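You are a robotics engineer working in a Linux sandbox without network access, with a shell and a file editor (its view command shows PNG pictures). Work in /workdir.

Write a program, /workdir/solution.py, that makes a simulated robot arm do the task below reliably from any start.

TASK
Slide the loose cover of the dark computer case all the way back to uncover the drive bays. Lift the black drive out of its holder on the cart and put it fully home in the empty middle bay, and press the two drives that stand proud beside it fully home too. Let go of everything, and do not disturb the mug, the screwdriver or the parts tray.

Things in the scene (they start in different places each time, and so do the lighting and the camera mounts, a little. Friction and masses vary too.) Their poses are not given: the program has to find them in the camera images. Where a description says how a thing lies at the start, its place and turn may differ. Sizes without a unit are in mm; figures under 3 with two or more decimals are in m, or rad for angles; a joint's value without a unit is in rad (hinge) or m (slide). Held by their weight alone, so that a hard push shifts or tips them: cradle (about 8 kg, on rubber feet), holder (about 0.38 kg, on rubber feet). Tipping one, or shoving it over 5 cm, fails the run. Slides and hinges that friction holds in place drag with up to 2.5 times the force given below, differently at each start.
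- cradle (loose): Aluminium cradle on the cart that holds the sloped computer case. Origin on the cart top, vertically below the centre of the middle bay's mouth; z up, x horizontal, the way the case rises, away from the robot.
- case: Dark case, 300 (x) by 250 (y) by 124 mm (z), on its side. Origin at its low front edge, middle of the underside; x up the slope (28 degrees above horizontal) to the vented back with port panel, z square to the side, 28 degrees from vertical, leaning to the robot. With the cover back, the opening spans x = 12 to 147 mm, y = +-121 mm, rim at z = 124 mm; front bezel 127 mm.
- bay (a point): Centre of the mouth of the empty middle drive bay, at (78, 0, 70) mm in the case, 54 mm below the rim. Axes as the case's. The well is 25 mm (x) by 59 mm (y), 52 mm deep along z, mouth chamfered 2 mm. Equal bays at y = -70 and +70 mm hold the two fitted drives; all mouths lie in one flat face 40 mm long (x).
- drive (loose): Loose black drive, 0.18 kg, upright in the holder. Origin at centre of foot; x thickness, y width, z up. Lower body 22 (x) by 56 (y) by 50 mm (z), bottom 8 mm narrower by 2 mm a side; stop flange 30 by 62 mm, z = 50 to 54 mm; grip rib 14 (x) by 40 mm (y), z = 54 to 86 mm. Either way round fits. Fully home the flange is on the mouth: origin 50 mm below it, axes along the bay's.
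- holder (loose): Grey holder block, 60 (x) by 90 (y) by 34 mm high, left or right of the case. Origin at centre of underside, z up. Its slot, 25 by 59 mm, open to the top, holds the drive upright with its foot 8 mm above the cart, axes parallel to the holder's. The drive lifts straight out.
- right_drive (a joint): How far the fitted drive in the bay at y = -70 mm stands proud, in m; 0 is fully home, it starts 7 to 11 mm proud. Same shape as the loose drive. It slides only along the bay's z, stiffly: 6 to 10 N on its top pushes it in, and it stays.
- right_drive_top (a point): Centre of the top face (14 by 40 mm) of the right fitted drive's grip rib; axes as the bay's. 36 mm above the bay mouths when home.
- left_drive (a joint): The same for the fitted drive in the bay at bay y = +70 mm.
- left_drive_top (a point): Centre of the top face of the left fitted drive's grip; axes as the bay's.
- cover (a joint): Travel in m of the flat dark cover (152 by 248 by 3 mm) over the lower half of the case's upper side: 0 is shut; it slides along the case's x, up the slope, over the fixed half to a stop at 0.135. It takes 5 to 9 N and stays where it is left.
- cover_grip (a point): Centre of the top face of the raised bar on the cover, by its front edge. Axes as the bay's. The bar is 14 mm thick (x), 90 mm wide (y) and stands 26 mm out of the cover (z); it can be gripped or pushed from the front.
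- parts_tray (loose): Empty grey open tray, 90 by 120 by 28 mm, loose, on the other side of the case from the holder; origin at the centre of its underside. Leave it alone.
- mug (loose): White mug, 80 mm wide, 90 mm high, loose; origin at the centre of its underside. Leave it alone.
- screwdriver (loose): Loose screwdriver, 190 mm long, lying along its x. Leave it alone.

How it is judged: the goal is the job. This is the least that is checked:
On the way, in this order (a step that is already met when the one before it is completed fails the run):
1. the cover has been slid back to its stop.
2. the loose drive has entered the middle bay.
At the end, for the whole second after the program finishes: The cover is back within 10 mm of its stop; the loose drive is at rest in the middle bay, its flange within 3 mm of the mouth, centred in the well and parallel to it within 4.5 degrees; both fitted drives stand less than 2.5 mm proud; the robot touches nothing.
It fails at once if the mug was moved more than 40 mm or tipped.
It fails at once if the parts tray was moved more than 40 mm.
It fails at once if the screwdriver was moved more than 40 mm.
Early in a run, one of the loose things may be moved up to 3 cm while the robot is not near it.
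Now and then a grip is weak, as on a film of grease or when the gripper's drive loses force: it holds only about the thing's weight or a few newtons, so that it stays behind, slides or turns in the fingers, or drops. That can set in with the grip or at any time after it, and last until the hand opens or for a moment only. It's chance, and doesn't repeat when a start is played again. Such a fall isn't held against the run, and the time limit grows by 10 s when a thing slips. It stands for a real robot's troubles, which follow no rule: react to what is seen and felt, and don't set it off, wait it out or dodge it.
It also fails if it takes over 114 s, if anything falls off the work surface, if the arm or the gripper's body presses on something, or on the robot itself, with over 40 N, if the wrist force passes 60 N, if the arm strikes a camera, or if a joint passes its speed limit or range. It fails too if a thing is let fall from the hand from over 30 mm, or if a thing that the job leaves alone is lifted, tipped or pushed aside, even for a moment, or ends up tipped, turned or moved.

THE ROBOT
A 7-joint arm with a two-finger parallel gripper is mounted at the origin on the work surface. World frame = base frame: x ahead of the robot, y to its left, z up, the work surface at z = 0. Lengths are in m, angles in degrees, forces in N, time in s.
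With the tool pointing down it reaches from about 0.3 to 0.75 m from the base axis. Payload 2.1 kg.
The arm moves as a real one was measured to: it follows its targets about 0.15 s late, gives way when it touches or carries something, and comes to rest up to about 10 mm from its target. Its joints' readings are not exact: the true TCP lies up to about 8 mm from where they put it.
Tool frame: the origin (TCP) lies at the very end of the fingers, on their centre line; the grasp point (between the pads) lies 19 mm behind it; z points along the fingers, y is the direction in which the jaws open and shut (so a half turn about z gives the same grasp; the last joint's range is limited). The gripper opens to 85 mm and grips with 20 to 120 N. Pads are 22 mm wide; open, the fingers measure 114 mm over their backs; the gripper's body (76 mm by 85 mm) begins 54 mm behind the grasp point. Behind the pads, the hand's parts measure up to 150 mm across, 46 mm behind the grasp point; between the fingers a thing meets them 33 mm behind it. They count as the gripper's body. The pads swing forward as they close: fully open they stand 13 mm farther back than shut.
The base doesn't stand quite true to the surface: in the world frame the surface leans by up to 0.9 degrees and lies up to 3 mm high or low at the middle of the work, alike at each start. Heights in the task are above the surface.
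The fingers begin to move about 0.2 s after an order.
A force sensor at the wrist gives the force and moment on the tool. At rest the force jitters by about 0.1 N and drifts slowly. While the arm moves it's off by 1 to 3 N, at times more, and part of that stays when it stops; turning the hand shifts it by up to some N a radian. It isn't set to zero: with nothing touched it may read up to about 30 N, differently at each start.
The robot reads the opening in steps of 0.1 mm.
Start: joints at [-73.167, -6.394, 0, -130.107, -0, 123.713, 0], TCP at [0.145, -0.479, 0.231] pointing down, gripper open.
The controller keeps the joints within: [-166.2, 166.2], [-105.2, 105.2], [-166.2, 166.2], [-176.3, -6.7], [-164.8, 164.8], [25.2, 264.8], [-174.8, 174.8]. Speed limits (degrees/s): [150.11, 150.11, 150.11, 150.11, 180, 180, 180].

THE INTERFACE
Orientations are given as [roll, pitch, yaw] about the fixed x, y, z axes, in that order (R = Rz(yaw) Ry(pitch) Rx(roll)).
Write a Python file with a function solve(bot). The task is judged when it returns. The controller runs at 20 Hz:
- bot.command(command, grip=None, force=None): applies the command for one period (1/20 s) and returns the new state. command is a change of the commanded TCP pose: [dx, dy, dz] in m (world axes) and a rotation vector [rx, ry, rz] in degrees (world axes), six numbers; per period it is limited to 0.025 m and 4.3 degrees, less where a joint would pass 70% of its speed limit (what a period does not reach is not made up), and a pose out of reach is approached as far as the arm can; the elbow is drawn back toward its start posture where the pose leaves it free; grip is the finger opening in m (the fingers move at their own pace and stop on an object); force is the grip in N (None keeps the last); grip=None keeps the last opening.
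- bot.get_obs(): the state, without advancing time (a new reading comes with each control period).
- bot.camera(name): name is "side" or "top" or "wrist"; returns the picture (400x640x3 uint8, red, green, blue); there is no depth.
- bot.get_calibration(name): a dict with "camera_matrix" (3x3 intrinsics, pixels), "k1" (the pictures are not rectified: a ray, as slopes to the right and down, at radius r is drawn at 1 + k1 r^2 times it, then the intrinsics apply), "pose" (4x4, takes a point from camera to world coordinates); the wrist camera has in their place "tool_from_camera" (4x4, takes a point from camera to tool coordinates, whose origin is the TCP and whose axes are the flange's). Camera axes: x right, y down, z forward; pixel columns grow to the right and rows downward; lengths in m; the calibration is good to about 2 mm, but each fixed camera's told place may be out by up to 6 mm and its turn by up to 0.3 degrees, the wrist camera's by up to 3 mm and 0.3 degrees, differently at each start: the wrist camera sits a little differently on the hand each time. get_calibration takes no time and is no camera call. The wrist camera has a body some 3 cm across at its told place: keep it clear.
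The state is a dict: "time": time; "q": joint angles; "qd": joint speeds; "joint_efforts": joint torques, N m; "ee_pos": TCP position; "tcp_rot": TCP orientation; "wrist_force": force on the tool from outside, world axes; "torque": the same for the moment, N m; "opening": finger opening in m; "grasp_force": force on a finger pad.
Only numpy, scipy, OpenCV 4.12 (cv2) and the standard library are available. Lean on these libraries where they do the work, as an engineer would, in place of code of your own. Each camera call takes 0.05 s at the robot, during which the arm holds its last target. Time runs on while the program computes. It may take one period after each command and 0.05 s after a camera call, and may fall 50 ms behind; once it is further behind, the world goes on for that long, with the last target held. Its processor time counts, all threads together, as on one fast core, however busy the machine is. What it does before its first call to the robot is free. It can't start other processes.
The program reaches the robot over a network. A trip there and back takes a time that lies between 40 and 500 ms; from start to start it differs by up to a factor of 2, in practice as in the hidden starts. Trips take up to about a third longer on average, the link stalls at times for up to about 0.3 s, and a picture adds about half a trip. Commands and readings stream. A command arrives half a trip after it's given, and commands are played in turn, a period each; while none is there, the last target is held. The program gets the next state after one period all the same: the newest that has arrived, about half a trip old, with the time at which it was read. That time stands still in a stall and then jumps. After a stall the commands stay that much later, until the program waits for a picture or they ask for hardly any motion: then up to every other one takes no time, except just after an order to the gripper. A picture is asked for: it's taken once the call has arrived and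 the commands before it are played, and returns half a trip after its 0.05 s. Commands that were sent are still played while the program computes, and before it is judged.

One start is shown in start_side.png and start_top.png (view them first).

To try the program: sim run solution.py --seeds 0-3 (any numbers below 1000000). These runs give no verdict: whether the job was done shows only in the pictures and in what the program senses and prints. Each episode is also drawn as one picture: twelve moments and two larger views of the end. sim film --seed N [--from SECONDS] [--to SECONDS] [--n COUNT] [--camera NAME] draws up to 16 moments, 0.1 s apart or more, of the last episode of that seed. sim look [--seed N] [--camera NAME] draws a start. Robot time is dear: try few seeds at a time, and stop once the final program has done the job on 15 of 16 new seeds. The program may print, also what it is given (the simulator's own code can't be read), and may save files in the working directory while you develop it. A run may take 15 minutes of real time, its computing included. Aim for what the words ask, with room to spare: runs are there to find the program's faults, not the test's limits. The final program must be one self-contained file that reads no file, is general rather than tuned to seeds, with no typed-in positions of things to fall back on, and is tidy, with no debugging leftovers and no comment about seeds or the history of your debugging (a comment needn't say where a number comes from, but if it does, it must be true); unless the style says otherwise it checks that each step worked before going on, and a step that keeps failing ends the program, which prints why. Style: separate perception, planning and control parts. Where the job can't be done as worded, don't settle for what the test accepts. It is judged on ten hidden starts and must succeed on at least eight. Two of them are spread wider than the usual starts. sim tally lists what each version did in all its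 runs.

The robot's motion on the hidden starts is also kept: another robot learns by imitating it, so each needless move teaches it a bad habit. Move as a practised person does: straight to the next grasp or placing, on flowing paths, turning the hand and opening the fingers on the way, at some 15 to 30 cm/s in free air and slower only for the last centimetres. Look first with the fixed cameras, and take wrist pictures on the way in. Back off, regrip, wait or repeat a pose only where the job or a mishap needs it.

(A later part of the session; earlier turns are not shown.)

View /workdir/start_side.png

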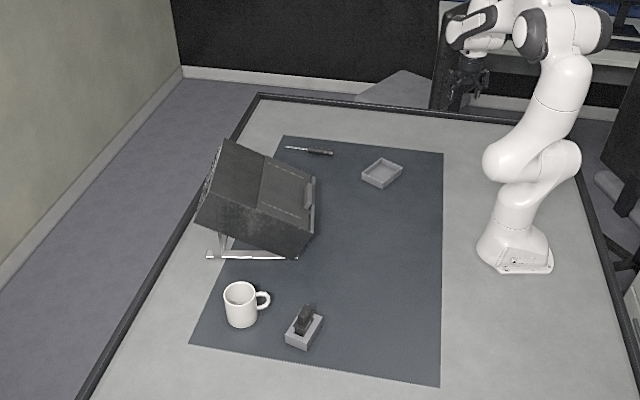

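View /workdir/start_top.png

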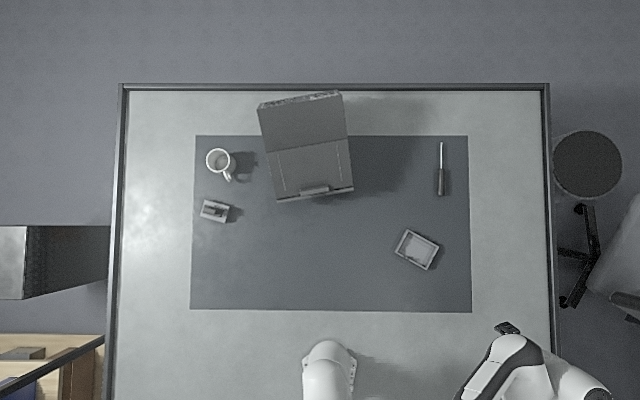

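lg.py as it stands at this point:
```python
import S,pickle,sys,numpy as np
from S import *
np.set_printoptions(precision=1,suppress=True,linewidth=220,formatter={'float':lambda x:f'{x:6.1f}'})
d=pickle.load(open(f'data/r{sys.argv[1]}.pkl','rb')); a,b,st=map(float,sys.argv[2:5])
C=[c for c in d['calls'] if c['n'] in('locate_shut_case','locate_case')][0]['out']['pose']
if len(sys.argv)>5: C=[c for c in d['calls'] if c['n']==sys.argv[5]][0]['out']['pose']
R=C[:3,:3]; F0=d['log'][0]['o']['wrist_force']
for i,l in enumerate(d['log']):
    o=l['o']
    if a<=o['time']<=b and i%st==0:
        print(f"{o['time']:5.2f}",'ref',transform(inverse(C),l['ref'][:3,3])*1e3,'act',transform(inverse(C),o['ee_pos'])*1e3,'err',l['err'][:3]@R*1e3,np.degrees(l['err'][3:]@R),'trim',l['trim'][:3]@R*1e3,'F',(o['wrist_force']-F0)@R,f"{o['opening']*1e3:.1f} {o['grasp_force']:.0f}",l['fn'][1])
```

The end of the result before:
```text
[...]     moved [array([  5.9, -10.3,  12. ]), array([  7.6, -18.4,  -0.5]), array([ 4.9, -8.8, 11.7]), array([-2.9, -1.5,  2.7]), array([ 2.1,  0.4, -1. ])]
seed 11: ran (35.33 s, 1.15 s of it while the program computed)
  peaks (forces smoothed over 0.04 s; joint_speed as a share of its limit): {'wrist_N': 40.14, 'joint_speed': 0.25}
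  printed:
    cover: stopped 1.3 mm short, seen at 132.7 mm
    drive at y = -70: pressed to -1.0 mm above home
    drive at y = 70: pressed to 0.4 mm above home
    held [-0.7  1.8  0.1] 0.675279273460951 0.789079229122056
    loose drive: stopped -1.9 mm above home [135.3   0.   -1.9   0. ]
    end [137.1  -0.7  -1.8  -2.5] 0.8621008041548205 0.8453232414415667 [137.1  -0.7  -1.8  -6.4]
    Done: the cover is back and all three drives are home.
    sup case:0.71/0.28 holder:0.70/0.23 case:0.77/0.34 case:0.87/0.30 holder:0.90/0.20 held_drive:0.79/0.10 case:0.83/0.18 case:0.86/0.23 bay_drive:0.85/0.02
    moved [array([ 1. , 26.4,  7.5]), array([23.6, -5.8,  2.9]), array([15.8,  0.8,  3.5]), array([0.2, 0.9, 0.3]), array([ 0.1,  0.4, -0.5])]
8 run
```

```bash
cd /workdir; python3 lg.py 11 4.2 9.5 2 | cut -c1-175; echo; python3 lg.py 6 24.5 30 2 | cut -c1-175;
```

```bash
cd /workdir; python3 lg.py 9 25 30 2 | cut -c1-175; echo; python3 lg.py 5 5 7.5 2 | cut -c1-175; echo;  python3 lg.py 7 20.5 26 2 locate_holder| cut -c1-175
```

```text
 5.08 ref [  56.4  -27.4  205.6] act [  55.3  -27.6  205.5] err [   1.7   -0.1    0.4] [  -0.2   -0.4    0.0] trim [   0.7   -0.1    0.3] F [   0.4    0.2   -0.1] 0.0 0 follow
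 5.17 ref [  52.8  -25.9  203.5] act [  55.3  -27.6  205.5] err [   1.7   -0.1    0.4] [  -0.2   -0.3    0.0] trim [   0.8   -0.1    0.3] F [   0.4    0.3   -0.0] 0.0 0 follow
 5.27 ref [  44.4  -22.3  198.5] act [  55.3  -27.6  205.5] err [   1.1    0.2    0.1] [  -0.2   -0.4    0.0] trim [   0.9   -0.1    0.3] F [   0.5    0.3   -0.1] 0.0 0 follow
 5.34 ref [  31.8  -16.9  191.1] act [  55.3  -27.6  205.5] err [   0.4    0.5   -0.3] [  -0.2   -0.4    0.0] trim [   0.9   -0.0    0.3] F [   0.5    0.3   -0.0] 0.0 0 follow
 5.45 ref [  17.7  -10.8  182.7] act [  55.3  -27.7  205.5] err [   0.4    0.6   -0.4] [  -0.2   -0.4    0.0] trim [   1.0    0.0    0.2] F [   0.5    0.3   -0.0] 0.0 0 follow
 5.56 ref [   5.0   -5.4  174.4] act [  55.4  -27.8  205.6] err [   0.5    0.6   -0.3] [  -0.1   -0.3    0.0] trim [   1.0    0.1    0.2] F [   0.5    0.2   -0.0] 0.0 0 follow
 5.65 ref [  -3.7   -1.8  166.1] act [  55.4  -27.1  205.3] err [   0.3    0.4   -0.3] [  -0.1   -0.3    0.1] trim [   1.0    0.1    0.2] F [   0.6    0.2   -0.0] 0.0 0 follow
 5.78 ref [  -7.7   -0.3  158.0] act [  51.6  -23.7  201.8] err [  -0.1   -0.6    0.1] [  -0.2   -0.1    0.3] trim [   1.0    0.1    0.2] F [   0.8   -0.8    0.4] 0.0 0 follow
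 5.88 ref [  -8.4   -0.0  150.3] act [  43.6  -19.9  196.4] err [  -1.4   -1.5    0.6] [  -0.4    0.0    0.5] trim [   1.0    0.0    0.2] F [   1.6   -0.2    0.5] 0.0 0 push
 5.97 ref [  -6.4    0.0  144.3] act [  31.2  -15.0  189.1] err [  -1.7   -1.2    0.8] [  -0.3   -0.1    0.4] trim [   1.0    0.0    0.2] F [   0.3   -0.2   -0.3] 0.0 0 push
 6.07 ref [  -0.7    0.0  141.0] act [  15.9   -9.3  180.3] err [  -0.8   -0.8    1.1] [  -0.3   -0.3    0.4] trim [   1.0    0.0    0.2] F [   0.4    0.3    0.4] 0.0 0 push
 6.17 ref [   8.5   -0.0  140.1] act [   2.4   -4.5  172.3] err [  -0.2   -0.1    0.7] [  -0.2   -0.4    0.2] trim [   1.0    0.0    0.2] F [  -0.3    0.4   -0.3] 0.0 0 push
 6.27 ref [  19.7    0.0  140.0] act [  -6.1   -1.9  165.6] err [   1.0    0.2   -0.4] [  -0.1   -0.3    0.1] trim [   1.0    0.0    0.2] F [  -0.4    0.7   -0.3] 0.0 0 push
 6.36 ref [  31.5    0.0  140.0] act [  -9.4   -1.3  159.6] err [   2.0    0.8   -0.9] [   0.0   -0.2   -0.1] trim [   1.0    0.0    0.2] F [  -0.2   -0.1   -0.0] 0.0 0 push
 6.47 ref [  43.5   -0.0  140.0] act [  -9.7   -0.6  151.5] err [   1.7    0.9   -0.4] [  -0.0   -0.1   -0.1] trim [   1.0    0.0    0.2] F [  -1.0    0.5   -0.0] 0.0 0 push
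 6.56 ref [  55.5    0.0  140.0] act [  -8.0    0.4  146.3] err [   0.9    0.1    0.2] [  -0.2   -0.2    0.0] trim [   1.0    0.0    0.2] F [  -0.1   -0.0   -0.1] 0.0 0 push
 6.66 ref [  67.5    0.0  140.0] act [  -3.3    2.4  141.7] err [   0.0   -1.3    0.3] [  -0.4   -0.4    0.0] trim [   1.0    0.0    0.2] F [  -0.8    0.5   -0.6] 0.0 0 push
 6.78 ref [  79.5    0.0  140.0] act [   6.9    4.2  139.1] err [  -0.3   -4.0    0.6] [  -0.6   -0.4   -0.0] trim [   1.0    0.0    0.2] F [  -8.7    0.5   12.3] -0.0 7 push
 6.88 ref [  91.5    0.0  140.0] act [   7.7    3.9  140.0] err [   0.1   -3.9    0.7] [  -0.5   -1.4   -0.0] trim [   1.0    0.0    0.2] F [ -10.5    1.8    1.3] 0.0 5 push
 6.92 ref [ 103.5    0.0  140.0] act [   9.8    3.8  139.9] err [   5.1   -3.8    0.0] [  -0.3   -2.2   -0.1] trim [   1.0    0.0    0.2] F [ -10.3    0.9    3.6] 0.0 6 push
 7.05 ref [ 115.5    0.0  140.0] act [  21.1    3.7  140.0] err [  12.1   -3.8    0.0] [  -0.2   -2.4   -0.2] trim [   1.0    0.0    0.2] F [ -11.0    1.5    1.6] 0.0 5 push
 7.17 ref [ 127.5    0.0  140.0] act [  36.3    3.7  139.9] err [  10.5   -3.7    0.1] [  -0.1   -2.4   -0.2] trim [   1.0    0.0    0.2] F [ -11.3    1.9    2.7] 0.0 6 push
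 7.26 ref [ 139.4    0.0  140.0] act [  46.7    3.7  139.9] err [   7.0   -3.7    0.1] [  -0.2   -2.4   -0.2] trim [   1.0    0.0    0.2] F [ -10.5    3.0    2.4] -0.0 6 push
 7.29 ref [ 151.1    0.0  140.0] act [  50.8    3.7  139.8] err [   8.8   -3.7    0.1] [  -0.2   -2.4   -0.1] trim [   1.0    0.0    0.2] F [ -10.6    2.4    2.5] -0.0 6 push
 7.39 ref [ 162.1    0.0  140.0] act [  62.9    3.7  139.8] err [  16.6   -3.7    0.2] [  -0.3   -2.4   -0.1] trim [   1.0    0.0    0.2] F [ -11.1    3.2    1.4] -0.0 6 push
 7.49 ref [ 172.3    0.0  140.0] act [  74.8    3.6  139.8] err [  16.6   -3.7    0.2] [  -0.3   -2.5   -0.1] trim [   1.0    0.0    0.2] F [ -11.2    3.4    2.3] -0.0 5 push
 7.68 ref [ 181.5    0.0  140.0] act [  97.7    3.6  139.7] err [   5.8   -3.6    0.3] [  -0.3   -2.5   -0.1] trim [   1.0    0.0    0.2] F [ -10.6    3.8    2.5] -0.0 5 push
 7.78 ref [ 189.4    0.0  140.0] act [ 108.7    3.6  139.6] err [   6.8   -3.6    0.3] [  -0.3   -2.5   -0.1] trim [   1.0    0.0    0.2] F [ -10.1    3.0    2.0] -0.0 5 push
 7.84 ref [ 195.7    0.0  140.0] act [ 116.7    3.6  139.6] err [   6.8   -3.6    0.3] [  -0.3   -2.5   -0.1] trim [   1.0    0.0    0.2] F [ -10.3    3.8    2.1] -0.0 5 push
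 7.94 ref [ 200.4    0.0  140.0] act [ 128.4    3.7  139.6] err [  10.8   -3.6    0.4] [  -0.3   -2.5   -0.0] trim [   1.0    0.0    0.2] F [ -11.4    3.9    1.6] -0.0 5 push
 8.07 ref [ 204.0    0.0  140.0] act [ 134.6    3.6  139.9] err [  10.8   -3.6    0.4] [  -0.4   -3.0   -0.0] trim [   1.0    0.0    0.2] F [ -19.9    3.1    4.4] -0.0 10 push
 8.16 ref [ 207.1    0.0  140.0] act [ 134.6    3.5  140.3] err [  22.2   -3.5   -0.1] [  -0.4   -4.3   -0.0] trim [   1.0    0.0    0.2] F [ -23.2    3.1    4.0] -0.0 12 push
 8.27 ref [ 206.6    0.0  140.0] act [ 134.8    3.4  140.6] err [  32.7   -3.4   -0.5] [  -0.3   -5.5   -0.1] trim [   1.0    0.0    0.2] F [ -27.5    2.0    2.8] 0.0 13 unloa
 8.38 ref [ 203.7    0.0  140.0] act [ 137.4    3.2  139.5] err [  41.3   -3.3   -0.3] [  -0.2   -6.5   -0.1] trim [   1.0    0.0    0.2] F [ -28.3    1.3   -0.9] 0.0 13 unloa
 8.45 ref [ 196.9    0.0  140.0] act [ 141.2    2.9  137.5] err [  45.8   -3.0    1.7] [  -0.2   -6.7   -0.1] trim [   1.0    0.0    0.2] F [ -27.6    1.6   -3.6] 0.0 12 unloa
 8.58 ref [ 186.6    0.0  140.0] act [ 149.4    2.3  133.3] err [  48.4   -2.7    4.1] [  -0.2   -6.6   -0.1] trim [   1.0    0.0    0.2] F [ -25.7    1.4   -7.4] 0.0 10 unloa
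 8.67 ref [ 175.0    0.0  140.0] act [ 153.7    2.0  130.9] err [  44.7   -2.1    8.2] [  -0.2   -6.4   -0.1] trim [   1.0    0.0    0.2] F [ -24.5    1.3   -8.3] 0.0 10 unloa
 8.77 ref [ 163.4    0.0  140.0] act [ 157.3    1.7  129.4] err [  30.8   -1.8   10.1] [  -0.2   -6.3   -0.1] trim [   1.0    0.0    0.2] F [ -22.8    1.5   -8.0] 0.0 9 unload
 8.88 ref [ 151.7    0.0  140.0] act [ 157.9    1.6  129.5] err [  17.1   -1.6   10.5] [  -0.2   -6.2   -0.1] trim [   1.0    0.0    0.2] F [ -23.1    1.2   -6.7] -0.0 9 unloa
 8.96 ref [ 140.1   -0.1  140.0] act [ 157.8    1.6  129.3] err [   5.5   -1.6   10.6] [  -0.2   -6.1   -0.1] trim [   1.0    0.0    0.2] F [ -21.2    1.3   -5.6] -0.0 9 follo
 9.07 ref [ 128.9   -2.0  140.7] act [ 157.5    1.7  129.2] err [  -0.1   -1.7   10.7] [  -0.2   -5.7   -0.1] trim [   1.0    0.0    0.2] F [ -15.1    1.4   -5.8] -0.0 6 follo
 9.16 ref [ 119.0   -8.4  143.0] act [ 157.6    1.6  129.7] err [   0.0   -1.7   10.7] [  -0.1   -4.5   -0.1] trim [   1.0    0.0    0.2] F [  -9.7    1.0   -4.4] -0.0 4 follo
 9.28 ref [ 110.5  -20.1  147.2] act [ 158.7    1.0  132.9] err [   0.4   -1.4    9.3] [  -0.1   -3.3   -0.2] trim [   1.0    0.0    0.2] F [  -2.3    0.6   -1.2] 0.0 1 follow
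 9.38 ref [ 102.8  -35.0  152.5] act [ 158.3   -0.2  137.2] err [  -0.0   -0.4    5.1] [   0.1   -1.4   -0.2] trim [   1.0    0.0    0.2] F [   1.1    0.5   -0.0] 0.0 0 follow
 9.48 ref [  95.6  -49.9  157.8] act [ 149.8   -0.9  139.3] err [   0.1    0.7    1.3] [   0.2   -0.4   -0.1] trim [   1.0    0.1    0.2] F [   0.7    0.6   -0.2] 0.0 0 settle

24.52 ref [  74.1    1.4  169.6] act [  70.9    2.4  173.3] err [   2.9   -0.8    2.3] [  -0.1   -0.3   -0.2] trim [   2.3    1.1    1.7] F [  -2.0   -0.4   -0.9] 38.8 70 foll
24.62 ref [  74.4    1.3  163.3] act [  71.0    2.4  173.4] err [   3.0   -0.9    0.5] [  -0.1   -0.2   -0.2] trim [   2.5    1.0    1.8] F [  -2.0   -0.2   -0.9] 38.8 70 foll
24.72 ref [  74.8    1.2  156.2] act [  71.1    2.5  173.5] err [   2.9   -1.0    0.1] [  -0.1   -0.2   -0.1] trim [   2.7    1.0    1.8] F [  -2.2   -0.4   -0.8] 38.8 70 foll
24.82 ref [  75.1    1.0  149.4] act [  72.0    2.5  172.9] err [   2.5   -1.0    0.1] [  -0.1   -0.2   -0.1] trim [   2.9    0.9    1.8] F [  -2.1   -0.6   -0.0] 38.8 70 hold
24.90 ref [  75.4    0.9  143.8] act [  72.8    2.3  170.7] err [   1.5   -0.9    0.2] [  -0.1   -0.3   -0.0] trim [   3.0    0.9    1.8] F [  -1.6   -0.2   -0.4] 38.8 70 push
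25.02 ref [  75.6    0.8  139.7] act [  73.3    1.7  164.3] err [   1.0   -0.6   -0.1] [  -0.1   -0.3   -0.0] trim [   3.0    0.9    1.8] F [  -1.8   -0.4   -0.3] 38.8 70 push
25.12 ref [  75.6    0.8  136.2] act [  73.4    1.4  157.3] err [   1.2   -0.3   -0.1] [   0.0   -0.4   -0.1] trim [   3.0    0.9    1.8] F [  -1.3    0.2   -0.6] 38.8 70 push
25.18 ref [  75.6    0.8  132.2] act [  73.5    1.3  153.2] err [   1.4   -0.2    0.3] [   0.0   -0.4   -0.1] trim [   3.0    0.9    1.8] F [  -1.5    0.4   -0.9] 38.8 70 push
25.32 ref [  75.6    0.7  127.8] act [  73.8    1.1  144.0] err [   1.5   -0.2   -0.1] [   0.1   -0.4   -0.1] trim [   3.0    0.9    1.8] F [  -1.6   -0.4   -0.4] 38.8 70 push
25.41 ref [  75.6    0.7  123.3] act [  74.1    1.0  139.6] err [   1.5   -0.2   -0.1] [   0.1   -0.4   -0.1] trim [   3.0    0.9    1.8] F [  -1.9   -0.2   -1.0] 38.8 70 push
25.49 ref [  75.6    0.7  118.8] act [  74.4    1.0  136.5] err [   1.3   -0.2    0.0] [   0.1   -0.4   -0.1] trim [   3.0    0.9    1.8] F [  -1.8   -0.5   -0.7] 38.8 70 push
25.61 ref [  75.6    0.6  114.3] act [  74.7    1.0  132.8] err [   1.0   -0.2   -0.1] [   0.1   -0.4   -0.1] trim [   3.0    0.9    1.8] F [  -2.1   -0.4   -0.6] 38.8 70 push
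25.72 ref [  75.6    0.6  109.8] act [  74.6    1.0  128.7] err [   0.9   -0.2    0.1] [   0.0   -0.4   -0.1] trim [   3.0    0.9    1.8] F [  -2.2   -0.5   -0.6] 38.8 70 push
25.82 ref [  75.6    0.6  105.3] act [  74.4    0.9  124.3] err [   1.1   -0.2   -0.1] [   0.0   -0.4   -0.1] trim [   3.0    0.9    1.8] F [  -1.5   -0.2   -0.5] 38.8 70 push
25.92 ref [  75.6    0.5  100.8] act [  74.3    0.9  119.6] err [   1.3   -0.2   -0.0] [   0.0   -0.4   -0.1] trim [   3.0    0.9    1.8] F [  -1.7   -0.5   -0.9] 38.8 70 push
25.99 ref [  75.6    0.5   96.3] act [  75.2    1.0  117.1] err [   1.3   -0.2   -0.0] [   0.0   -0.4   -0.1] trim [   3.0    0.9    1.8] F [  -5.6   -0.9   17.8] 38.8 73 push
26.11 ref [  75.6    0.5   96.8] act [  75.8    0.9  114.7] err [   0.2   -0.3    0.0] [  -0.0   -0.3   -0.1] trim [   3.0    0.9    1.8] F [  -2.0   -0.6   -0.2] 38.8 71 unlo
26.21 ref [  75.6    0.5   99.7] act [  74.7    0.8  109.0] err [   0.7   -0.2    0.2] [  -0.0   -0.3   -0.1] trim [   3.0    0.9    1.8] F [  -1.2    0.1   -0.7] 38.8 71 unlo
26.32 ref [  75.6    0.6  106.7] act [  74.8    0.8  102.3] err [   0.9   -0.3   -0.0] [  -0.0   -0.2   -0.1] trim [   3.0    0.9    1.8] F [  -2.1    0.1   -1.2] 38.8 71 unlo
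26.38 ref [  75.6    0.7  117.1] act [  74.7    0.8   98.9] err [   0.9   -0.3    0.0] [   0.0   -0.3   -0.1] trim [   3.0    0.9    1.8] F [  -1.6   -0.1   -1.3] 38.8 71 foll
26.52 ref [  75.6    0.7  127.9] act [  74.8    0.8   96.7] err [   1.0   -0.3    0.0] [   0.0   -0.3   -0.1] trim [   3.0    0.9    1.8] F [  -1.8   -0.2   -0.9] 38.8 71 foll
26.58 ref [  75.6    0.8  137.3] act [  74.9    0.7   96.9] err [   0.7   -0.2   -0.1] [   0.0   -0.3   -0.1] trim [   3.0    0.9    1.8] F [  -1.7   -0.3   -1.1] 38.8 71 foll
26.71 ref [  75.6    0.9  145.5] act [  75.0    0.9  100.1] err [   0.8   -0.2    0.0] [   0.0   -0.3   -0.1] trim [   3.0    0.9    1.8] F [  -2.1   -0.1   -1.6] 38.8 71 foll
26.81 ref [  75.6    0.9  153.2] act [  75.7    1.5  107.8] err [   0.5   -0.6    0.0] [  -0.1   -0.2   -0.1] trim [   3.0    0.9    1.8] F [  -1.5   -0.4   -1.5] 38.8 71 foll
26.90 ref [  75.6    1.0  160.9] act [  77.1    2.0  118.3] err [  -0.7   -1.1    0.2] [  -0.2   -0.1   -0.0] trim [   3.0    0.8    1.8] F [  -1.8   -0.4   -1.5] 38.8 71 foll
27.01 ref [  75.6    1.1  168.2] act [  78.2    2.5  131.8] err [  -2.0   -1.5    0.1] [  -0.3   -0.0    0.0] trim [   2.9    0.7    1.8] F [  -1.6    0.2   -1.0] 38.8 71 sett
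27.10 ref [  75.6    1.1  174.0] act [  78.0    2.8  141.6] err [  -2.7   -1.8    0.2] [  -0.4    0.0    0.1] trim [   2.7    0.6    1.9] F [  -2.0    0.4   -0.5] 38.8 71 sett
27.22 ref [  75.6    1.1  177.2] act [  77.0    3.0  151.2] err [  -1.8   -2.0    0.3] [  -0.5   -0.0    0.1] trim [   2.6    0.5    1.9] F [  -2.2   -0.8   -0.7] 38.8 71 sett
27.31 ref [  75.6    1.2  178.1] act [  76.4    3.0  157.5] err [  -1.1   -2.1    0.1] [  -0.5   -0.1    0.1] trim [   2.5    0.4    1.9] F [  -1.9   -0.5   -0.5] 38.8 71 sett
27.40 ref [  75.6    1.2  178.1] act [  76.4    3.1  163.7] err [  -0.7   -2.1   -0.0] [  -0.5   -0.1    0.1] trim [   2.5    0.2    1.9] F [  -2.3   -0.2   -1.1] 38.8 71 sett
27.52 ref [  75.6    1.2  178.1] act [  76.8    2.9  170.9] err [  -1.0   -1.9    0.3] [  -0.5   -0.1    0.0] trim [   2.5    0.2    1.9] F [  -2.2   -0.1   -0.9] 38.8 71 sett
27.61 ref [  75.6    1.2  178.1] act [  77.0    2.8  175.1] err [  -1.4   -1.7   -0.1] [  -0.5   -0.0    0.0] trim [   2.5    0.2    1.9] F [  -1.6   -0.1   -0.8] 38.8 71 sett
27.70 ref [  75.6    1.2  178.1] act [  76.7    2.6  177.1] err [  -1.3   -1.5   -0.0] [  -0.4    0.0   -0.0] trim [   2.5    0.2    1.9] F [  -2.1   -0.1   -0.6] 38.8 71 sett
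28.37 ref [  75.6    1.2  178.1] act [  75.0    2.2  176.9] err [  -0.8   -1.3   -0.0] [  -0.4    0.0   -0.0] trim [   2.5    0.2    1.9] F [  -1.8   -0.2   -0.8] 38.8 71 foll
28.47 ref [  75.6    1.2  177.2] act [  75.0    2.2  176.9] err [   0.6   -1.1    1.3] [  -0.4   -0.1   -0.0] trim [   2.5    0.1    2.0] F [  -1.9   -0.3   -0.8] 38.8 71 foll
28.57 ref [  75.6    1.2  174.3] act [  75.0    2.2  176.8] err [   0.6   -1.1    1.2] [  -0.4   -0.1   -0.0] trim [   2.6   -0.0    2.1] F [  -2.0   -0.2   -0.8] 38.8 71 foll
28.65 ref [  75.6    1.2  169.0] act [  75.1    2.2  176.9] err [   0.6   -1.1    0.4] [  -0.4   -0.1    0.0] trim [   2.6   -0.1    2.1] F [  -2.0   -0.3   -0.9] 38.8 71 foll
28.78 ref [  75.6    1.2  162.3] act [  75.0    2.1  176.9] err [   0.5   -1.1    0.1] [  -0.4   -0.1    0.0] trim [   2.6   -0.2    2.1] F [  -1.9   -0.2   -0.8] 38.8 71 foll
28.88 ref [  75.5    1.2  155.2] act [  74.7    1.9  176.5] err [   0.6   -0.9   -0.1] [  -0.3   -0.1    0.0] trim [   2.7   -0.3    2.1] F [  -1.9   -0.4   -0.8] 38.8 71 foll
28.98 ref [  75.5    1.2  148.3] act [  74.4    1.7  174.3] err [   1.1   -0.6   -0.1] [  -0.3   -0.2    0.0] trim [   2.7   -0.3    2.1] F [  -2.1   -0.1   -0.4] 38.8 71 push
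29.08 ref [  75.5    1.1  141.9] act [  74.0    1.3  168.9] err [   1.3   -0.4    0.1] [  -0.2   -0.2    0.0] trim [   2.7   -0.3    2.1] F [  -2.6   -0.0   -0.5] 38.8 71 push
29.17 ref [  75.5    1.1  136.4] act [  73.7    0.9  163.1] err [   1.7    0.0   -0.0] [  -0.1   -0.2   -0.1] trim [   2.7   -0.3    2.1] F [  -1.9   -0.1   -1.0] 38.8 71 push
29.27 ref [  75.5    1.1  131.6] act [  73.7    0.6  154.6] err [   1.8    0.5    0.0] [   0.0   -0.2   -0.1] trim [   2.7   -0.3    2.1] F [  -2.1   -0.7   -0.7] 38.8 71 push
29.38 ref [  75.5    1.0  127.0] act [  73.7    0.9  146.4] err [   1.8    0.4    0.1] [   0.1   -0.3    0.0] trim [   2.7   -0.3    2.1] F [  -2.2   -0.2   -1.3] 38.8 71 push
29.48 ref [  75.6    1.0  122.5] act [  73.7    1.0  140.3] err [   1.9    0.2   -0.2] [   0.0   -0.4    0.1] trim [   2.7   -0.3    2.1] F [  -1.7   -0.5   -0.6] 38.8 71 push
29.57 ref [  75.6    0.9  118.0] act [  73.7    1.1  135.2] err [   1.8    0.1    0.0] [   0.0   -0.4    0.2] trim [   2.7   -0.3    2.1] F [  -1.9   -0.1   -0.9] 38.8 71 push
29.62 ref [  75.6    0.8  113.5] act [  73.8    1.1  132.3] err [   1.8    0.0   -0.1] [   0.0   -0.4    0.2] trim [   2.7   -0.3    2.1] F [  -1.8   -0.5   -1.3] 38.8 71 push
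29.77 ref [  75.6    0.8  109.0] act [  74.2    1.0  126.8] err [   1.5    0.0   -0.1] [   0.0   -0.4    0.2] trim [   2.7   -0.3    2.1] F [  -2.3   -0.7   -0.7] 38.8 71 push
29.88 ref [  75.6    0.7  104.5] act [  74.3    0.9  123.3] err [   1.3    0.0    0.1] [   0.1   -0.3    0.2] trim [   2.7   -0.3    2.1] F [  -1.9   -0.1   -0.7] 38.8 71 push
29.98 ref [  75.6    0.7  100.0] act [  74.1    0.8  118.9] err [   1.3    0.0   -0.1] [   0.1   -0.3    0.2] trim [   2.7   -0.3    2.1] F [  -1.6   -0.3   -0.5] 38.8 71 push
```

```text
25.00 ref [  85.0    3.5  173.0] act [  76.7   17.8  193.7] err [   8.0    0.2   -3.5] [  -0.7   -0.5    0.3] trim [   2.4    1.4    1.4] F [  -1.5    0.6   -1.1] 38.8 71 sett
25.08 ref [  85.0    3.5  173.0] act [  76.3   11.9  182.5] err [   8.4   -1.5   -1.8] [  -0.6   -0.7    0.2] trim [   2.4    1.4    1.4] F [  -1.5    1.1   -1.9] 38.8 71 sett
25.23 ref [  85.0    3.5  173.0] act [  76.8    5.3  169.5] err [   8.7   -2.6    0.4] [  -0.5   -0.9    0.1] trim [   2.4    1.4    1.4] F [  -2.2    0.9   -3.3] 38.8 71 sett
25.38 ref [  85.0    3.5  173.0] act [  80.0    4.3  168.2] err [   7.3   -0.8    5.0] [  -0.1   -0.9    0.0] trim [   2.4    1.4    1.4] F [  -1.4    1.0   -1.6] 38.8 71 sett
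25.47 ref [  85.0    3.5  173.0] act [  81.8    4.7  168.9] err [   4.0   -1.0    4.4] [  -0.1   -0.7   -0.1] trim [   2.4    1.4    1.4] F [  -1.3    0.9   -1.4] 38.8 71 sett
26.49 ref [  85.0    3.5  173.0] act [  82.1    4.3  169.1] err [   2.8   -1.4    4.0] [  -0.1   -0.6   -0.1] trim [   2.4    1.4    1.4] F [  -1.7    0.9   -1.7] 38.8 71 foll
26.58 ref [  85.0    3.5  172.1] act [  82.1    4.4  169.1] err [   2.8   -0.8    3.9] [  -0.1   -0.6   -0.1] trim [   2.6    1.3    1.7] F [  -1.6    1.0   -1.8] 38.8 71 foll
26.69 ref [  85.1    3.3  169.1] act [  82.1    4.4  169.1] err [   2.9   -0.8    3.9] [  -0.1   -0.6   -0.1] trim [   2.8    1.3    2.0] F [  -1.6    0.9   -1.8] 38.8 71 foll
26.80 ref [  85.2    2.9  163.7] act [  82.1    4.4  169.1] err [   2.9   -0.9    3.0] [  -0.1   -0.6   -0.1] trim [   3.1    1.2    2.3] F [  -1.6    1.0   -1.8] 38.8 71 foll
26.90 ref [  85.5    2.4  156.8] act [  82.1    4.4  169.1] err [   2.9   -1.1    0.0] [  -0.0   -0.5   -0.2] trim [   3.3    1.1    2.4] F [  -1.5    1.0   -1.7] 38.8 71 foll
27.00 ref [  85.7    1.9  149.6] act [  82.1    4.4  169.1] err [   3.0   -1.1    0.0] [  -0.0   -0.5   -0.2] trim [   3.5    1.0    2.4] F [  -1.7    0.9   -1.7] 38.8 71 foll
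27.06 ref [  85.9    1.4  142.7] act [  82.2    4.4  169.1] err [   2.9   -1.1    0.0] [  -0.0   -0.5   -0.2] trim [   3.8    1.0    2.4] F [  -1.6    0.9   -1.8] 38.8 71 hold
27.19 ref [  86.1    1.0  137.3] act [  83.2    4.1  169.1] err [   2.6   -1.0    0.2] [  -0.0   -0.5   -0.1] trim [   4.0    0.9    2.4] F [  -1.5    1.0   -1.5] 38.8 71 hold
27.28 ref [  86.2    0.8  134.1] act [  83.5    3.9  167.0] err [   1.7   -0.8   -0.1] [  -0.1   -0.5   -0.1] trim [   4.0    0.8    2.4] F [  -1.4    1.0   -1.2] 38.8 71 push
27.40 ref [  86.2    0.7  132.2] act [  83.4    3.5  160.3] err [   1.7   -0.8   -0.1] [  -0.1   -0.5   -0.0] trim [   4.0    0.8    2.4] F [  -1.0    0.3   -1.4] 38.8 71 push
27.49 ref [  86.2    0.7  129.5] act [  83.2    2.9  152.9] err [   2.2   -0.8   -0.1] [  -0.1   -0.6   -0.0] trim [   4.0    0.8    2.4] F [  -1.3    1.0   -1.1] 38.8 71 push
27.61 ref [  86.2    0.6  125.5] act [  83.3    2.2  143.3] err [   2.5   -0.8   -0.1] [  -0.0   -0.6   -0.0] trim [   4.0    0.8    2.4] F [  -1.3    0.7   -2.3] 38.8 71 push
27.70 ref [  86.2    0.5  121.0] act [  83.7    1.6  137.8] err [   2.5   -0.6    0.2] [   0.0   -0.6   -0.1] trim [   4.0    0.8    2.4] F [  -1.7    1.3   -2.3] 38.8 71 push
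27.80 ref [  86.2    0.4  116.5] act [  84.3    1.2  134.5] err [   2.1   -0.4    0.1] [   0.1   -0.5   -0.1] trim [   4.0    0.8    2.4] F [  -1.6    0.9   -1.9] 38.8 71 push
27.91 ref [  86.2    0.3  112.0] act [  84.7    1.0  132.7] err [   1.6   -0.3    0.0] [   0.0   -0.5   -0.1] trim [   4.0    0.8    2.4] F [  -1.8    1.0   -1.8] 38.8 71 push
28.01 ref [  86.2    0.2  107.5] act [  84.9    1.0  131.3] err [   1.4   -0.2   -0.1] [   0.0   -0.5   -0.1] trim [   4.0    0.8    2.4] F [  -1.8    0.9   -1.5] 38.8 71 push
28.07 ref [  86.2    0.1  103.0] act [  84.9    1.1  130.0] err [   1.3   -0.3    0.1] [  -0.0   -0.5   -0.1] trim [   4.0    0.8    2.4] F [  -1.7    0.8   -1.2] 38.8 71 push
28.18 ref [  86.3   -0.0   98.5] act [  84.9    1.1  126.7] err [   1.2   -0.4    0.1] [  -0.0   -0.4   -0.1] trim [   4.0    0.8    2.4] F [  -1.7    0.9   -1.2] 38.8 71 push
28.29 ref [  86.3   -0.1   94.0] act [  84.5    1.0  121.3] err [   1.5   -0.5   -0.0] [  -0.0   -0.4   -0.1] trim [   4.0    0.8    2.4] F [  -1.6    0.7   -2.1] 38.8 71 push
28.40 ref [  86.3   -0.2   89.5] act [  84.3    0.9  115.8] err [   1.9   -0.6    0.0] [  -0.0   -0.5   -0.1] trim [   4.0    0.8    2.4] F [  -2.1    2.6   21.4] 38.8 74 push
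28.49 ref [  86.3   -0.2   90.0] act [  86.1    1.2  114.8] err [   0.5   -0.7   -0.0] [  -0.0   -0.3   -0.1] trim [   4.0    0.8    2.4] F [  -1.2    0.8   -0.6] 38.8 71 unlo
28.55 ref [  86.3   -0.1   92.9] act [  85.7    1.3  112.5] err [   0.1   -0.9   -0.3] [  -0.1   -0.3   -0.1] trim [   4.0    0.8    2.4] F [  -1.8    0.7   -1.5] 38.8 71 unlo
28.69 ref [  86.3    0.0   99.9] act [  85.0    1.1  103.9] err [   1.2   -0.9    0.2] [  -0.1   -0.4   -0.1] trim [   4.0    0.8    2.4] F [  -1.2    0.8   -1.7] 38.8 71 unlo
28.81 ref [  86.2    0.3  110.3] act [  85.2    1.0   97.2] err [   1.2   -1.0   -0.1] [  -0.0   -0.3   -0.1] trim [   4.0    0.8    2.4] F [  -1.3    0.8   -1.3] 38.8 71 foll
28.87 ref [  86.2    0.5  121.5] act [  85.2    1.0   94.3] err [   1.1   -1.1    0.0] [  -0.0   -0.4   -0.1] trim [   4.0    0.8    2.4] F [  -1.5    1.1   -1.8] 38.8 71 foll
28.99 ref [  86.2    0.7  131.8] act [  85.0    1.1   90.2] err [   1.2   -1.2   -0.0] [  -0.0   -0.4   -0.1] trim [   4.0    0.8    2.4] F [   0.1    1.3   -2.4] 38.8 71 foll
29.07 ref [  86.2    0.9  140.8] act [  85.1    1.0   90.1] err [   1.3   -1.3    0.1] [  -0.0   -0.4   -0.2] trim [   4.0    0.8    2.4] F [  -0.8    1.4   -1.9] 38.8 71 foll
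29.17 ref [  86.1    1.1  149.1] act [  85.3    1.0   90.7] err [   1.1   -1.2    0.1] [  -0.0   -0.4   -0.1] trim [   4.0    0.8    2.4] F [  -1.4    1.1   -2.3] 38.8 71 foll
29.31 ref [  86.1    1.3  157.1] act [  86.0    1.1   96.9] err [   0.6   -1.2    0.2] [  -0.0   -0.2   -0.1] trim [   4.0    0.8    2.4] F [  -2.1    0.4   -3.3] 38.8 71 sett
29.41 ref [  86.1    1.5  164.3] act [  87.3    1.2  107.4] err [  -0.3   -1.0    0.4] [  -0.1   -0.0   -0.0] trim [   4.0    0.7    2.4] F [  -1.3    1.5   -2.5] 38.8 71 sett
29.49 ref [  86.1    1.6  169.1] act [  87.4    1.4  118.1] err [  -1.2   -0.9    0.2] [  -0.2   -0.0   -0.0] trim [   4.0    0.7    2.4] F [  -1.7    0.7   -2.3] 38.8 71 sett
29.59 ref [  86.1    1.6  171.1] act [  88.5    1.6  131.0] err [  -1.8   -0.9   -0.2] [  -0.3   -0.0    0.0] trim [   3.9    0.6    2.4] F [  -1.1   -0.1   -1.3] 38.8 71 sett
29.68 ref [  86.1    1.6  171.4] act [  88.5    1.9  140.1] err [  -2.5   -0.9    0.0] [  -0.3    0.1    0.0] trim [   3.7    0.6    2.4] F [  -1.7    0.6   -0.6] 38.8 71 sett
29.76 ref [  86.1    1.6  171.4] act [  87.9    2.2  147.3] err [  -2.0   -1.0   -0.2] [  -0.3    0.0   -0.0] trim [   3.6    0.5    2.4] F [  -1.4    0.9   -1.0] 38.8 71 sett
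29.86 ref [  86.1    1.6  171.4] act [  87.3    2.7  154.5] err [  -1.4   -1.3   -0.2] [  -0.3   -0.0   -0.0] trim [   3.6    0.5    2.4] F [  -2.0    0.7   -1.5] 38.8 71 sett
29.99 ref [  86.1    1.6  171.4] act [  87.6    2.8  163.0] err [  -1.1   -1.5   -0.1] [  -0.3   -0.0   -0.0] trim [   3.6    0.5    2.4] F [  -1.2    1.6   -1.6] 38.8 71 sett

 5.08 ref [  47.3    3.9  209.6] act [  49.6    3.9  212.5] err [   1.7    0.3    0.4] [  -0.1   -0.4    0.1] trim [   0.9   -0.1    0.3] F [  -0.6   -1.0    0.1] 0.0 0 follow
 5.17 ref [  39.2    3.3  203.0] act [  49.6    3.9  212.5] err [   1.1    0.3   -0.1] [  -0.1   -0.4    0.1] trim [   1.0   -0.0    0.3] F [  -0.6   -1.0    0.2] 0.0 0 follow
 5.28 ref [  27.1    2.4  193.2] act [  49.6    3.9  212.5] err [   0.4    0.2   -0.6] [  -0.1   -0.4    0.1] trim [   1.0   -0.0    0.2] F [  -0.5   -1.0    0.1] 0.0 0 follow
 5.39 ref [  14.0    1.4  182.2] act [  49.8    3.8  212.6] err [   0.5    0.3   -0.5] [  -0.1   -0.3    0.1] trim [   1.1   -0.0    0.2] F [  -0.5   -0.8   -0.0] 0.0 0 follow
 5.49 ref [   3.5    0.6  171.7] act [  49.7    4.3  212.2] err [   0.4    0.2   -0.4] [  -0.2   -0.2    0.1] trim [   1.1    0.0    0.1] F [  -0.3   -1.0    0.3] 0.0 0 follow
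 5.58 ref [  -2.4    0.1  162.4] act [  47.6    4.9  210.2] err [   0.3   -0.5   -0.2] [  -0.4   -0.0    0.2] trim [   1.1   -0.0    0.1] F [   0.4   -0.9    0.1] 0.0 0 follow
 5.69 ref [  -4.5    0.0  154.1] act [  39.3    4.6  203.5] err [   0.1   -1.3   -0.2] [  -0.7    0.2    0.3] trim [   1.1   -0.1    0.1] F [   0.2   -1.2    0.9] 0.0 0 push
 5.80 ref [  -3.9    0.0  147.0] act [  25.5    3.5  192.6] err [   0.2   -1.3   -0.4] [  -0.6    0.2    0.4] trim [   1.1   -0.1    0.1] F [   0.0   -1.3    1.4] 0.0 0 push
 5.89 ref [   0.3    0.0  142.3] act [  12.5    2.3  181.9] err [   0.3   -1.1   -0.7] [  -0.5    0.0    0.4] trim [   1.1   -0.1    0.1] F [  -1.2   -1.2    0.7] 0.0 0 push
 5.98 ref [   8.6    0.0  140.3] act [   1.7    1.1  171.7] err [   0.5   -1.0   -1.0] [  -0.3   -0.1    0.5] trim [   1.1   -0.1    0.1] F [  -1.2   -1.1    0.7] 0.0 0 push
 6.10 ref [  13.8    0.0  140.1] act [   1.0    1.1  170.5] err [   0.7   -0.6   -0.6] [  -0.2    0.0    0.4] trim [   1.1   -0.1    0.1] F [  -2.1    0.7   28.5] -0.0 14 unlo
 6.19 ref [  12.5    0.0  140.1] act [   1.0    1.0  170.3] err [   1.0   -0.5   -0.8] [  -0.1    0.1    0.1] trim [   1.1   -0.1    0.1] F [  -2.9    1.1   35.8] -0.0 18 unlo
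 6.28 ref [   8.0    0.0  140.1] act [   1.3    1.0  170.1] err [  -1.1   -0.7   -3.3] [   0.1    0.1    0.0] trim [   1.1   -0.1    0.1] F [  -7.0    1.6   45.8] -0.0 23 unlo
 6.36 ref [   0.7   -0.4  140.2] act [   1.5    1.0  170.0] err [  -5.3   -0.9  -11.9] [   0.2    0.0   -0.1] trim [   1.1   -0.1    0.1] F [ -10.3    1.6   51.0] -0.0 25 foll
 6.42 ref [  -3.6   -2.9  141.1] act [   1.7    0.9  170.2] err [  -6.1   -0.9  -19.8] [   0.4   -0.1   -0.2] trim [   1.1   -0.1    0.1] F [ -10.5    1.6   43.4] -0.0 22 foll
 6.59 ref [   0.2   -8.8  143.2] act [   3.4    0.8  170.2] err [  -4.3   -0.8  -26.0] [   0.4   -0.7   -0.3] trim [   1.1   -0.1    0.1] F [ -10.5    2.3   46.5] -0.0 23 foll
 6.69 ref [  11.4  -17.6  146.3] act [   3.3    0.8  170.3] err [   0.6   -0.8  -29.3] [   0.4   -1.1   -0.2] trim [   1.1   -0.1    0.1] F [  -8.8    1.4   43.6] -0.0 22 foll
 6.75 ref [  25.5  -27.5  149.9] act [   3.1    0.9  170.2] err [  -3.1   -9.6  -27.1] [   0.3   -2.1   -0.1] trim [   1.1   -0.1    0.1] F [  -7.7    0.9   46.9] -0.0 23 foll
 6.88 ref [  39.7  -37.5  153.4] act [   2.7    0.9  170.1] err [  -1.9  -10.3  -26.7] [   0.2   -1.8    0.0] trim [   1.0   -0.8   -1.9] F [  -4.0    1.8   46.4] -0.0 23 foll
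 6.99 ref [  54.0  -47.5  157.0] act [   2.7    0.8  170.1] err [  -1.7  -10.2  -26.6] [   0.0   -0.9    0.1] trim [   0.8   -1.6   -3.8] F [  -3.6    4.7   43.2] -0.0 22 foll
 7.07 ref [  67.6  -57.1  160.4] act [   3.0    0.5  170.2] err [  -1.1  -10.7  -26.5] [  -0.0   -0.5    0.0] trim [   0.8   -2.2   -5.4] F [  -5.9    9.4   40.0] -0.0 20 sett
 7.19 ref [  78.3  -64.6  163.1] act [   3.9   -0.2  170.3] err [  -1.1  -10.5  -26.5] [  -0.4   -0.5   -0.2] trim [   0.7   -2.7   -6.6] F [ -12.9   18.7   37.6] -0.0 19 sett
 7.29 ref [  84.2  -68.7  164.5] act [   9.0   -1.4  170.4] err [  -1.9  -11.2  -26.2] [  -0.8   -0.5   -0.5] trim [   0.7   -3.1   -7.6] F [ -12.9   20.1   25.2] -0.0 13 sett
 7.39 ref [  85.9  -69.9  165.0] act [  19.5   -8.4  169.2] err [  -3.1  -12.8  -23.8] [  -1.3   -0.6   -0.6] trim [   0.6   -3.5   -8.4] F [ -11.8   15.0   22.3] -0.0 11 sett
 7.49 ref [  86.0  -70.0  165.0] act [  33.1  -20.7  167.7] err [  -3.9  -11.0  -18.9] [  -1.7   -0.6   -0.3] trim [   0.4   -4.0   -9.2] F [ -11.2   13.4   19.9] -0.0 10 sett

20.61 ref [  -3.7    1.8  151.1] act [  -1.9    0.5  150.1] err [  -1.9    1.4    1.8] [  -0.1    0.3    0.3] trim [   0.4    0.0    1.3] F [  -0.7    0.6   -0.0] 66.0 0 follo
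20.71 ref [  -3.6    1.6  147.0] act [  -1.8    0.5  150.1] err [  -1.9    1.3    1.8] [  -0.1    0.3    0.3] trim [   0.3    0.1    1.4] F [  -0.9    0.6    0.0] 66.0 0 follo
20.82 ref [  -3.4    1.1  137.5] act [  -1.9    0.5  150.1] err [  -1.9    1.3    1.1] [  -0.1    0.3    0.4] trim [   0.1    0.2    1.6] F [  -0.7    0.7    0.0] 66.0 0 follo
20.89 ref [  -3.2    0.5  124.9] act [  -1.8    0.5  150.1] err [  -1.8    1.3    0.0] [  -0.1    0.3    0.4] trim [  -0.0    0.3    1.6] F [  -0.8    0.6   -0.0] 66.0 0 follo
20.99 ref [  -3.0    0.1  113.4] act [  -1.8    0.6  150.0] err [  -1.9    1.2    0.1] [  -0.1    0.3    0.4] trim [  -0.2    0.4    1.6] F [  -0.8    0.6    0.0] 66.0 0 follo
21.03 ref [  -3.0    0.0  104.3] act [  -1.7    0.6  150.0] err [  -1.9    1.2    0.1] [  -0.1    0.3    0.4] trim [  -0.3    0.5    1.6] F [  -0.7    0.6    0.1] 66.0 0 follo
21.23 ref [  -3.0   -0.0   96.3] act [  -2.2    1.1  147.9] err [  -2.0    1.1    0.0] [  -0.2    0.3    0.4] trim [  -0.4    0.6    1.6] F [  -0.6    0.6    0.9] 66.0 0 follo
21.32 ref [  -3.0   -0.0   88.3] act [  -2.8    1.8  142.5] err [  -1.1    0.1   -0.1] [  -0.1    0.3    0.1] trim [  -0.5    0.6    1.6] F [  -0.8    0.5    0.7] 66.0 0 follo
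21.41 ref [  -3.0   -0.0   80.3] act [  -3.3    2.6  132.6] err [  -0.3   -1.0   -0.2] [  -0.1    0.3    0.1] trim [  -0.5    0.5    1.6] F [  -0.8    0.9    0.6] 66.0 0 hold
21.52 ref [  -3.0   -0.0   73.3] act [  -3.7    3.2  116.6] err [   0.4   -2.4   -0.0] [  -0.2    0.3    0.3] trim [  -0.5    0.4    1.6] F [  -1.0    0.5    0.0] 66.0 0 hold
21.60 ref [  -3.0   -0.0   68.6] act [  -3.6    3.2  107.4] err [   0.7   -3.2    0.4] [  -0.3    0.1    0.4] trim [  -0.4    0.3    1.6] F [  -1.0    0.8   -0.9] 66.0 0 hold
21.70 ref [  -3.0   -0.0   66.6] act [  -3.6    2.4   98.8] err [   0.6   -2.8    0.1] [  -0.3    0.1    0.3] trim [  -0.4    0.1    1.6] F [  -0.8   -0.1    0.0] 66.0 0 hold
21.80 ref [  -3.0   -0.0   66.3] act [  -3.4    1.7   93.2] err [   0.5   -2.0   -0.2] [  -0.3    0.0    0.2] trim [  -0.4    0.1    1.6] F [  -0.8    0.2    0.2] 66.0 0 hold
21.93 ref [  -3.0   -0.0   66.3] act [  -3.7    1.9   85.3] err [   0.6   -1.7    0.1] [  -0.2    0.1    0.1] trim [  -0.4    0.1    1.6] F [  -0.7    0.6    0.2] 66.0 0 hold
22.02 ref [  -3.0   -0.0   66.3] act [  -3.9    2.3   78.4] err [   0.8   -2.1   -0.2] [  -0.3    0.0    0.1] trim [  -0.4    0.1    1.6] F [  -0.9    0.8    0.4] 66.0 0 hold
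22.02 ref [  -3.0   -0.0   66.3] act [  -3.9    2.3   77.7] err [   1.0   -2.3   -0.1] [  -0.3    0.0    0.1] trim [  -0.4    0.1    1.6] F [  -1.0    0.8    0.3] 66.0 0 hold
22.23 ref [  -3.0   -0.0   66.3] act [  -3.9    2.3   66.7] err [   1.0   -2.4    0.0] [  -0.3   -0.1    0.1] trim [  -0.4    0.1    1.6] F [  -0.9    1.0   -0.3] 65.4 0 hold
22.32 ref [  -3.0   -0.0   66.3] act [  -3.9    2.1   65.8] err [   0.9   -2.2    0.4] [  -0.3   -0.1    0.0] trim [  -0.4    0.1    1.6] F [  -0.8    0.5    0.2] 51.6 0 hold
22.43 ref [  -3.0   -0.0   66.3] act [  -3.5    1.3   66.3] err [   0.8   -1.9    0.5] [  -0.3   -0.0    0.0] trim [  -0.4    0.1    1.6] F [  -0.0    0.1   -0.3] 38.8 70 hold
22.52 ref [  -3.0   -0.0   66.6] act [  -3.4    1.2   66.2] err [   0.3   -0.8   -0.3] [  -0.1    0.1    0.0] trim [  -0.4    0.0    1.6] F [  -1.0    0.5    1.3] 38.8 71 foll
22.57 ref [  -3.0   -0.0   68.4] act [  -3.4    1.2   66.2] err [   0.4   -1.2    0.0] [  -0.1    0.1    0.0] trim [  -0.4   -0.0    1.6] F [  -0.9    0.8    1.9] 38.8 71 foll
22.73 ref [  -3.0   -0.0   72.7] act [  -3.4    0.6   66.3] err [   0.4   -0.7    0.0] [  -0.0    0.1    0.0] trim [  -0.3   -0.1    1.6] F [  -0.7    0.0   -0.3] 39.9 7 follo
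22.82 ref [  -3.0   -0.0   79.6] act [  -3.4    0.6   66.2] err [   0.5   -0.6    0.0] [  -0.1    0.1    0.0] trim [  -0.3   -0.2    1.6] F [  -0.8    0.3    0.6] 39.9 5 follo
22.93 ref [  -3.0   -0.0   89.6] act [  -3.3    0.7   66.2] err [   0.4   -0.7    0.1] [  -0.1    0.1    0.0] trim [  -0.3   -0.2    1.6] F [  -0.7    0.2    0.5] 39.9 5 follo
23.01 ref [  -3.0    0.0  103.4] act [  -3.3    0.7   66.1] err [   0.4   -0.7    0.2] [  -0.1    0.1    0.0] trim [  -0.2   -0.3    1.6] F [  -0.8    0.0    0.5] 39.9 5 follo
23.10 ref [  -2.5    0.9  120.3] act [  -3.3    0.7   66.0] err [   0.4   -0.7    0.2] [  -0.1    0.1    0.0] trim [  -0.2   -0.3    1.6] F [  -0.8   -0.0    0.2] 39.9 5 follo
23.23 ref [   0.3    6.0  137.9] act [  -2.9    0.4   67.0] err [   0.2   -0.6    0.0] [  -0.1    0.1    0.0] trim [  -0.2   -0.4    1.6] F [  -0.7    0.8   -0.4] 39.9 3 follo
23.32 ref [   6.9   18.3  154.6] act [  -2.3    0.4   69.9] err [  -0.3   -0.4    0.0] [   0.0    0.2   -0.0] trim [  -0.2   -0.4    1.6] F [  -1.1    0.7   -1.6] 39.9 3 follo
23.43 ref [  16.8   36.8  170.6] act [  -1.5    0.2   78.0] err [  -1.1   -0.3    0.1] [  -0.0    0.3    0.0] trim [  -0.2   -0.4    1.6] F [  -0.6    1.0   -1.1] 39.9 5 follo
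23.51 ref [  28.0   57.6  186.3] act [  -1.2    0.0   85.8] err [  -1.6   -0.0   -0.1] [  -0.1    0.2    0.1] trim [  -0.3   -0.4    1.6] F [  -0.6    0.8   -1.5] 39.8 5 follo
23.62 ref [  39.2   78.5  201.9] act [  -0.7    0.1  101.0] err [  -1.9    0.0    0.1] [  -0.1    0.2    0.2] trim [  -0.4   -0.4    1.6] F [  -0.2   -0.1    0.2] 33.4 0 follo
23.73 ref [  38.9   77.9  201.6] act [  -0.0    0.4  120.8] err [  -2.3   -0.1   -0.3] [   0.1    0.4    0.3] trim [  -0.4   -0.4    1.6] F [  -1.2    0.6   -0.3] 16.1 0 follo
23.82 ref [  37.0   74.4  199.9] act [   4.5    3.3  140.7] err [  -3.0    3.0    0.7] [   0.7    0.9    0.4] trim [  -0.5   -0.4    1.6] F [  -0.7    0.1   -0.2] 0.8 0 follow
23.92 ref [  32.5   66.0  195.7] act [  10.5   16.2  157.4] err [  -3.3    4.3   -1.0] [   0.9    1.2    0.6] trim [  -0.6   -0.3    1.6] F [  -1.0   -0.6   -0.2] 0.0 0 follow
24.02 ref [  25.7   53.4  189.6] act [  20.7   36.6  174.4] err [  -2.1    3.9   -1.1] [   0.2    0.6    0.3] trim [  -0.6   -0.1    1.6] F [  -0.6   -0.2    0.8] 0.0 0 follow
24.11 ref [  18.1   39.2  182.6] act [  31.5   57.4  188.9] err [  -2.7    2.2   -1.7] [  -0.2    0.3   -0.2] trim [  -0.8   -0.0    1.5] F [  -0.5    0.4    0.4] 0.0 0 follow
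24.23 ref [  10.5   25.1  175.6] act [  37.5   77.2  204.5] err [  -2.1    0.1    0.4] [  -0.4   -0.2   -0.9] trim [  -0.9    0.1    1.5] F [  -0.6    2.5    1.9] 0.5 0 settle
24.31 ref [   3.8   12.5  169.4] act [  37.6   79.3  209.2] err [   1.5   -1.0   -6.3] [  -0.2   -1.4   -1.7] trim [  -0.9   -0.0    1.1] F [  -0.5    1.3    2.7] 12.1 0 settl
24.40 ref [  -0.7    4.1  165.3] act [  36.2   76.7  206.7] err [   1.8   -0.4   -7.0] [  -0.1   -1.2   -1.5] trim [  -0.8   -0.1    0.8] F [  -1.2    1.5    0.8] 25.8 0 settl
24.52 ref [  -2.6    0.6  163.5] act [  31.1   66.4  198.3] err [   1.5   -0.6   -3.8] [  -0.1   -0.8   -1.0] trim [  -0.7   -0.1    0.6] F [  -1.0    0.8    0.4] 44.4 0 settl
24.60 ref [  -3.0   -0.0  163.3] act [  27.0   57.0  192.7] err [   0.9   -0.9   -2.4] [  -0.0   -0.6   -0.9] trim [  -0.7   -0.1    0.4] F [  -1.5    0.8   -0.1] 55.6 0 settl
24.72 ref [  -3.0   -0.0  163.3] act [  19.7   40.6  183.1] err [  -0.4   -0.7   -1.1] [   0.1   -0.4   -0.8] trim [  -0.7   -0.2    0.4] F [  -1.2    0.1   -0.0] 66.0 0 settl
24.82 ref [  -3.0   -0.0  163.3] act [  13.0   26.4  174.5] err [  -1.6   -0.3    0.8] [   0.1   -0.2   -0.7] trim [  -0.7   -0.2    0.4] F [  -0.7    1.0    0.3] 66.0 0 settl
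24.92 ref [  -3.0   -0.0  163.3] act [   6.2   13.5  166.7] err [  -2.0   -0.2    2.4] [   0.2    0.1   -0.3] trim [  -0.7   -0.2    0.4] F [  -0.6    0.2   -0.5] 66.0 0 settl
25.02 ref [  -3.0   -0.0  163.3] act [   1.2    4.5  161.1] err [  -1.8   -0.0    3.9] [   0.3    0.4    0.1] trim [  -0.7   -0.2    0.4] F [  -1.0   -0.3   -1.0] 66.0 0 settl
25.12 ref [  -3.0   -0.0  163.3] act [  -0.7    0.2  158.8] err [  -1.8    0.2    4.8] [   0.3    0.7    0.5] trim [  -0.7   -0.2    0.4] F [  -0.9    0.1   -0.6] 66.0 0 settl
25.94 ref [  -3.0   -0.0  163.1] act [  -1.1   -0.7  161.1] err [  -2.1    0.3    4.3] [   0.2    0.7    0.5] trim [  -0.7   -0.2    0.4] F [  -0.8    0.7    0.2] 66.0 0 follo
```

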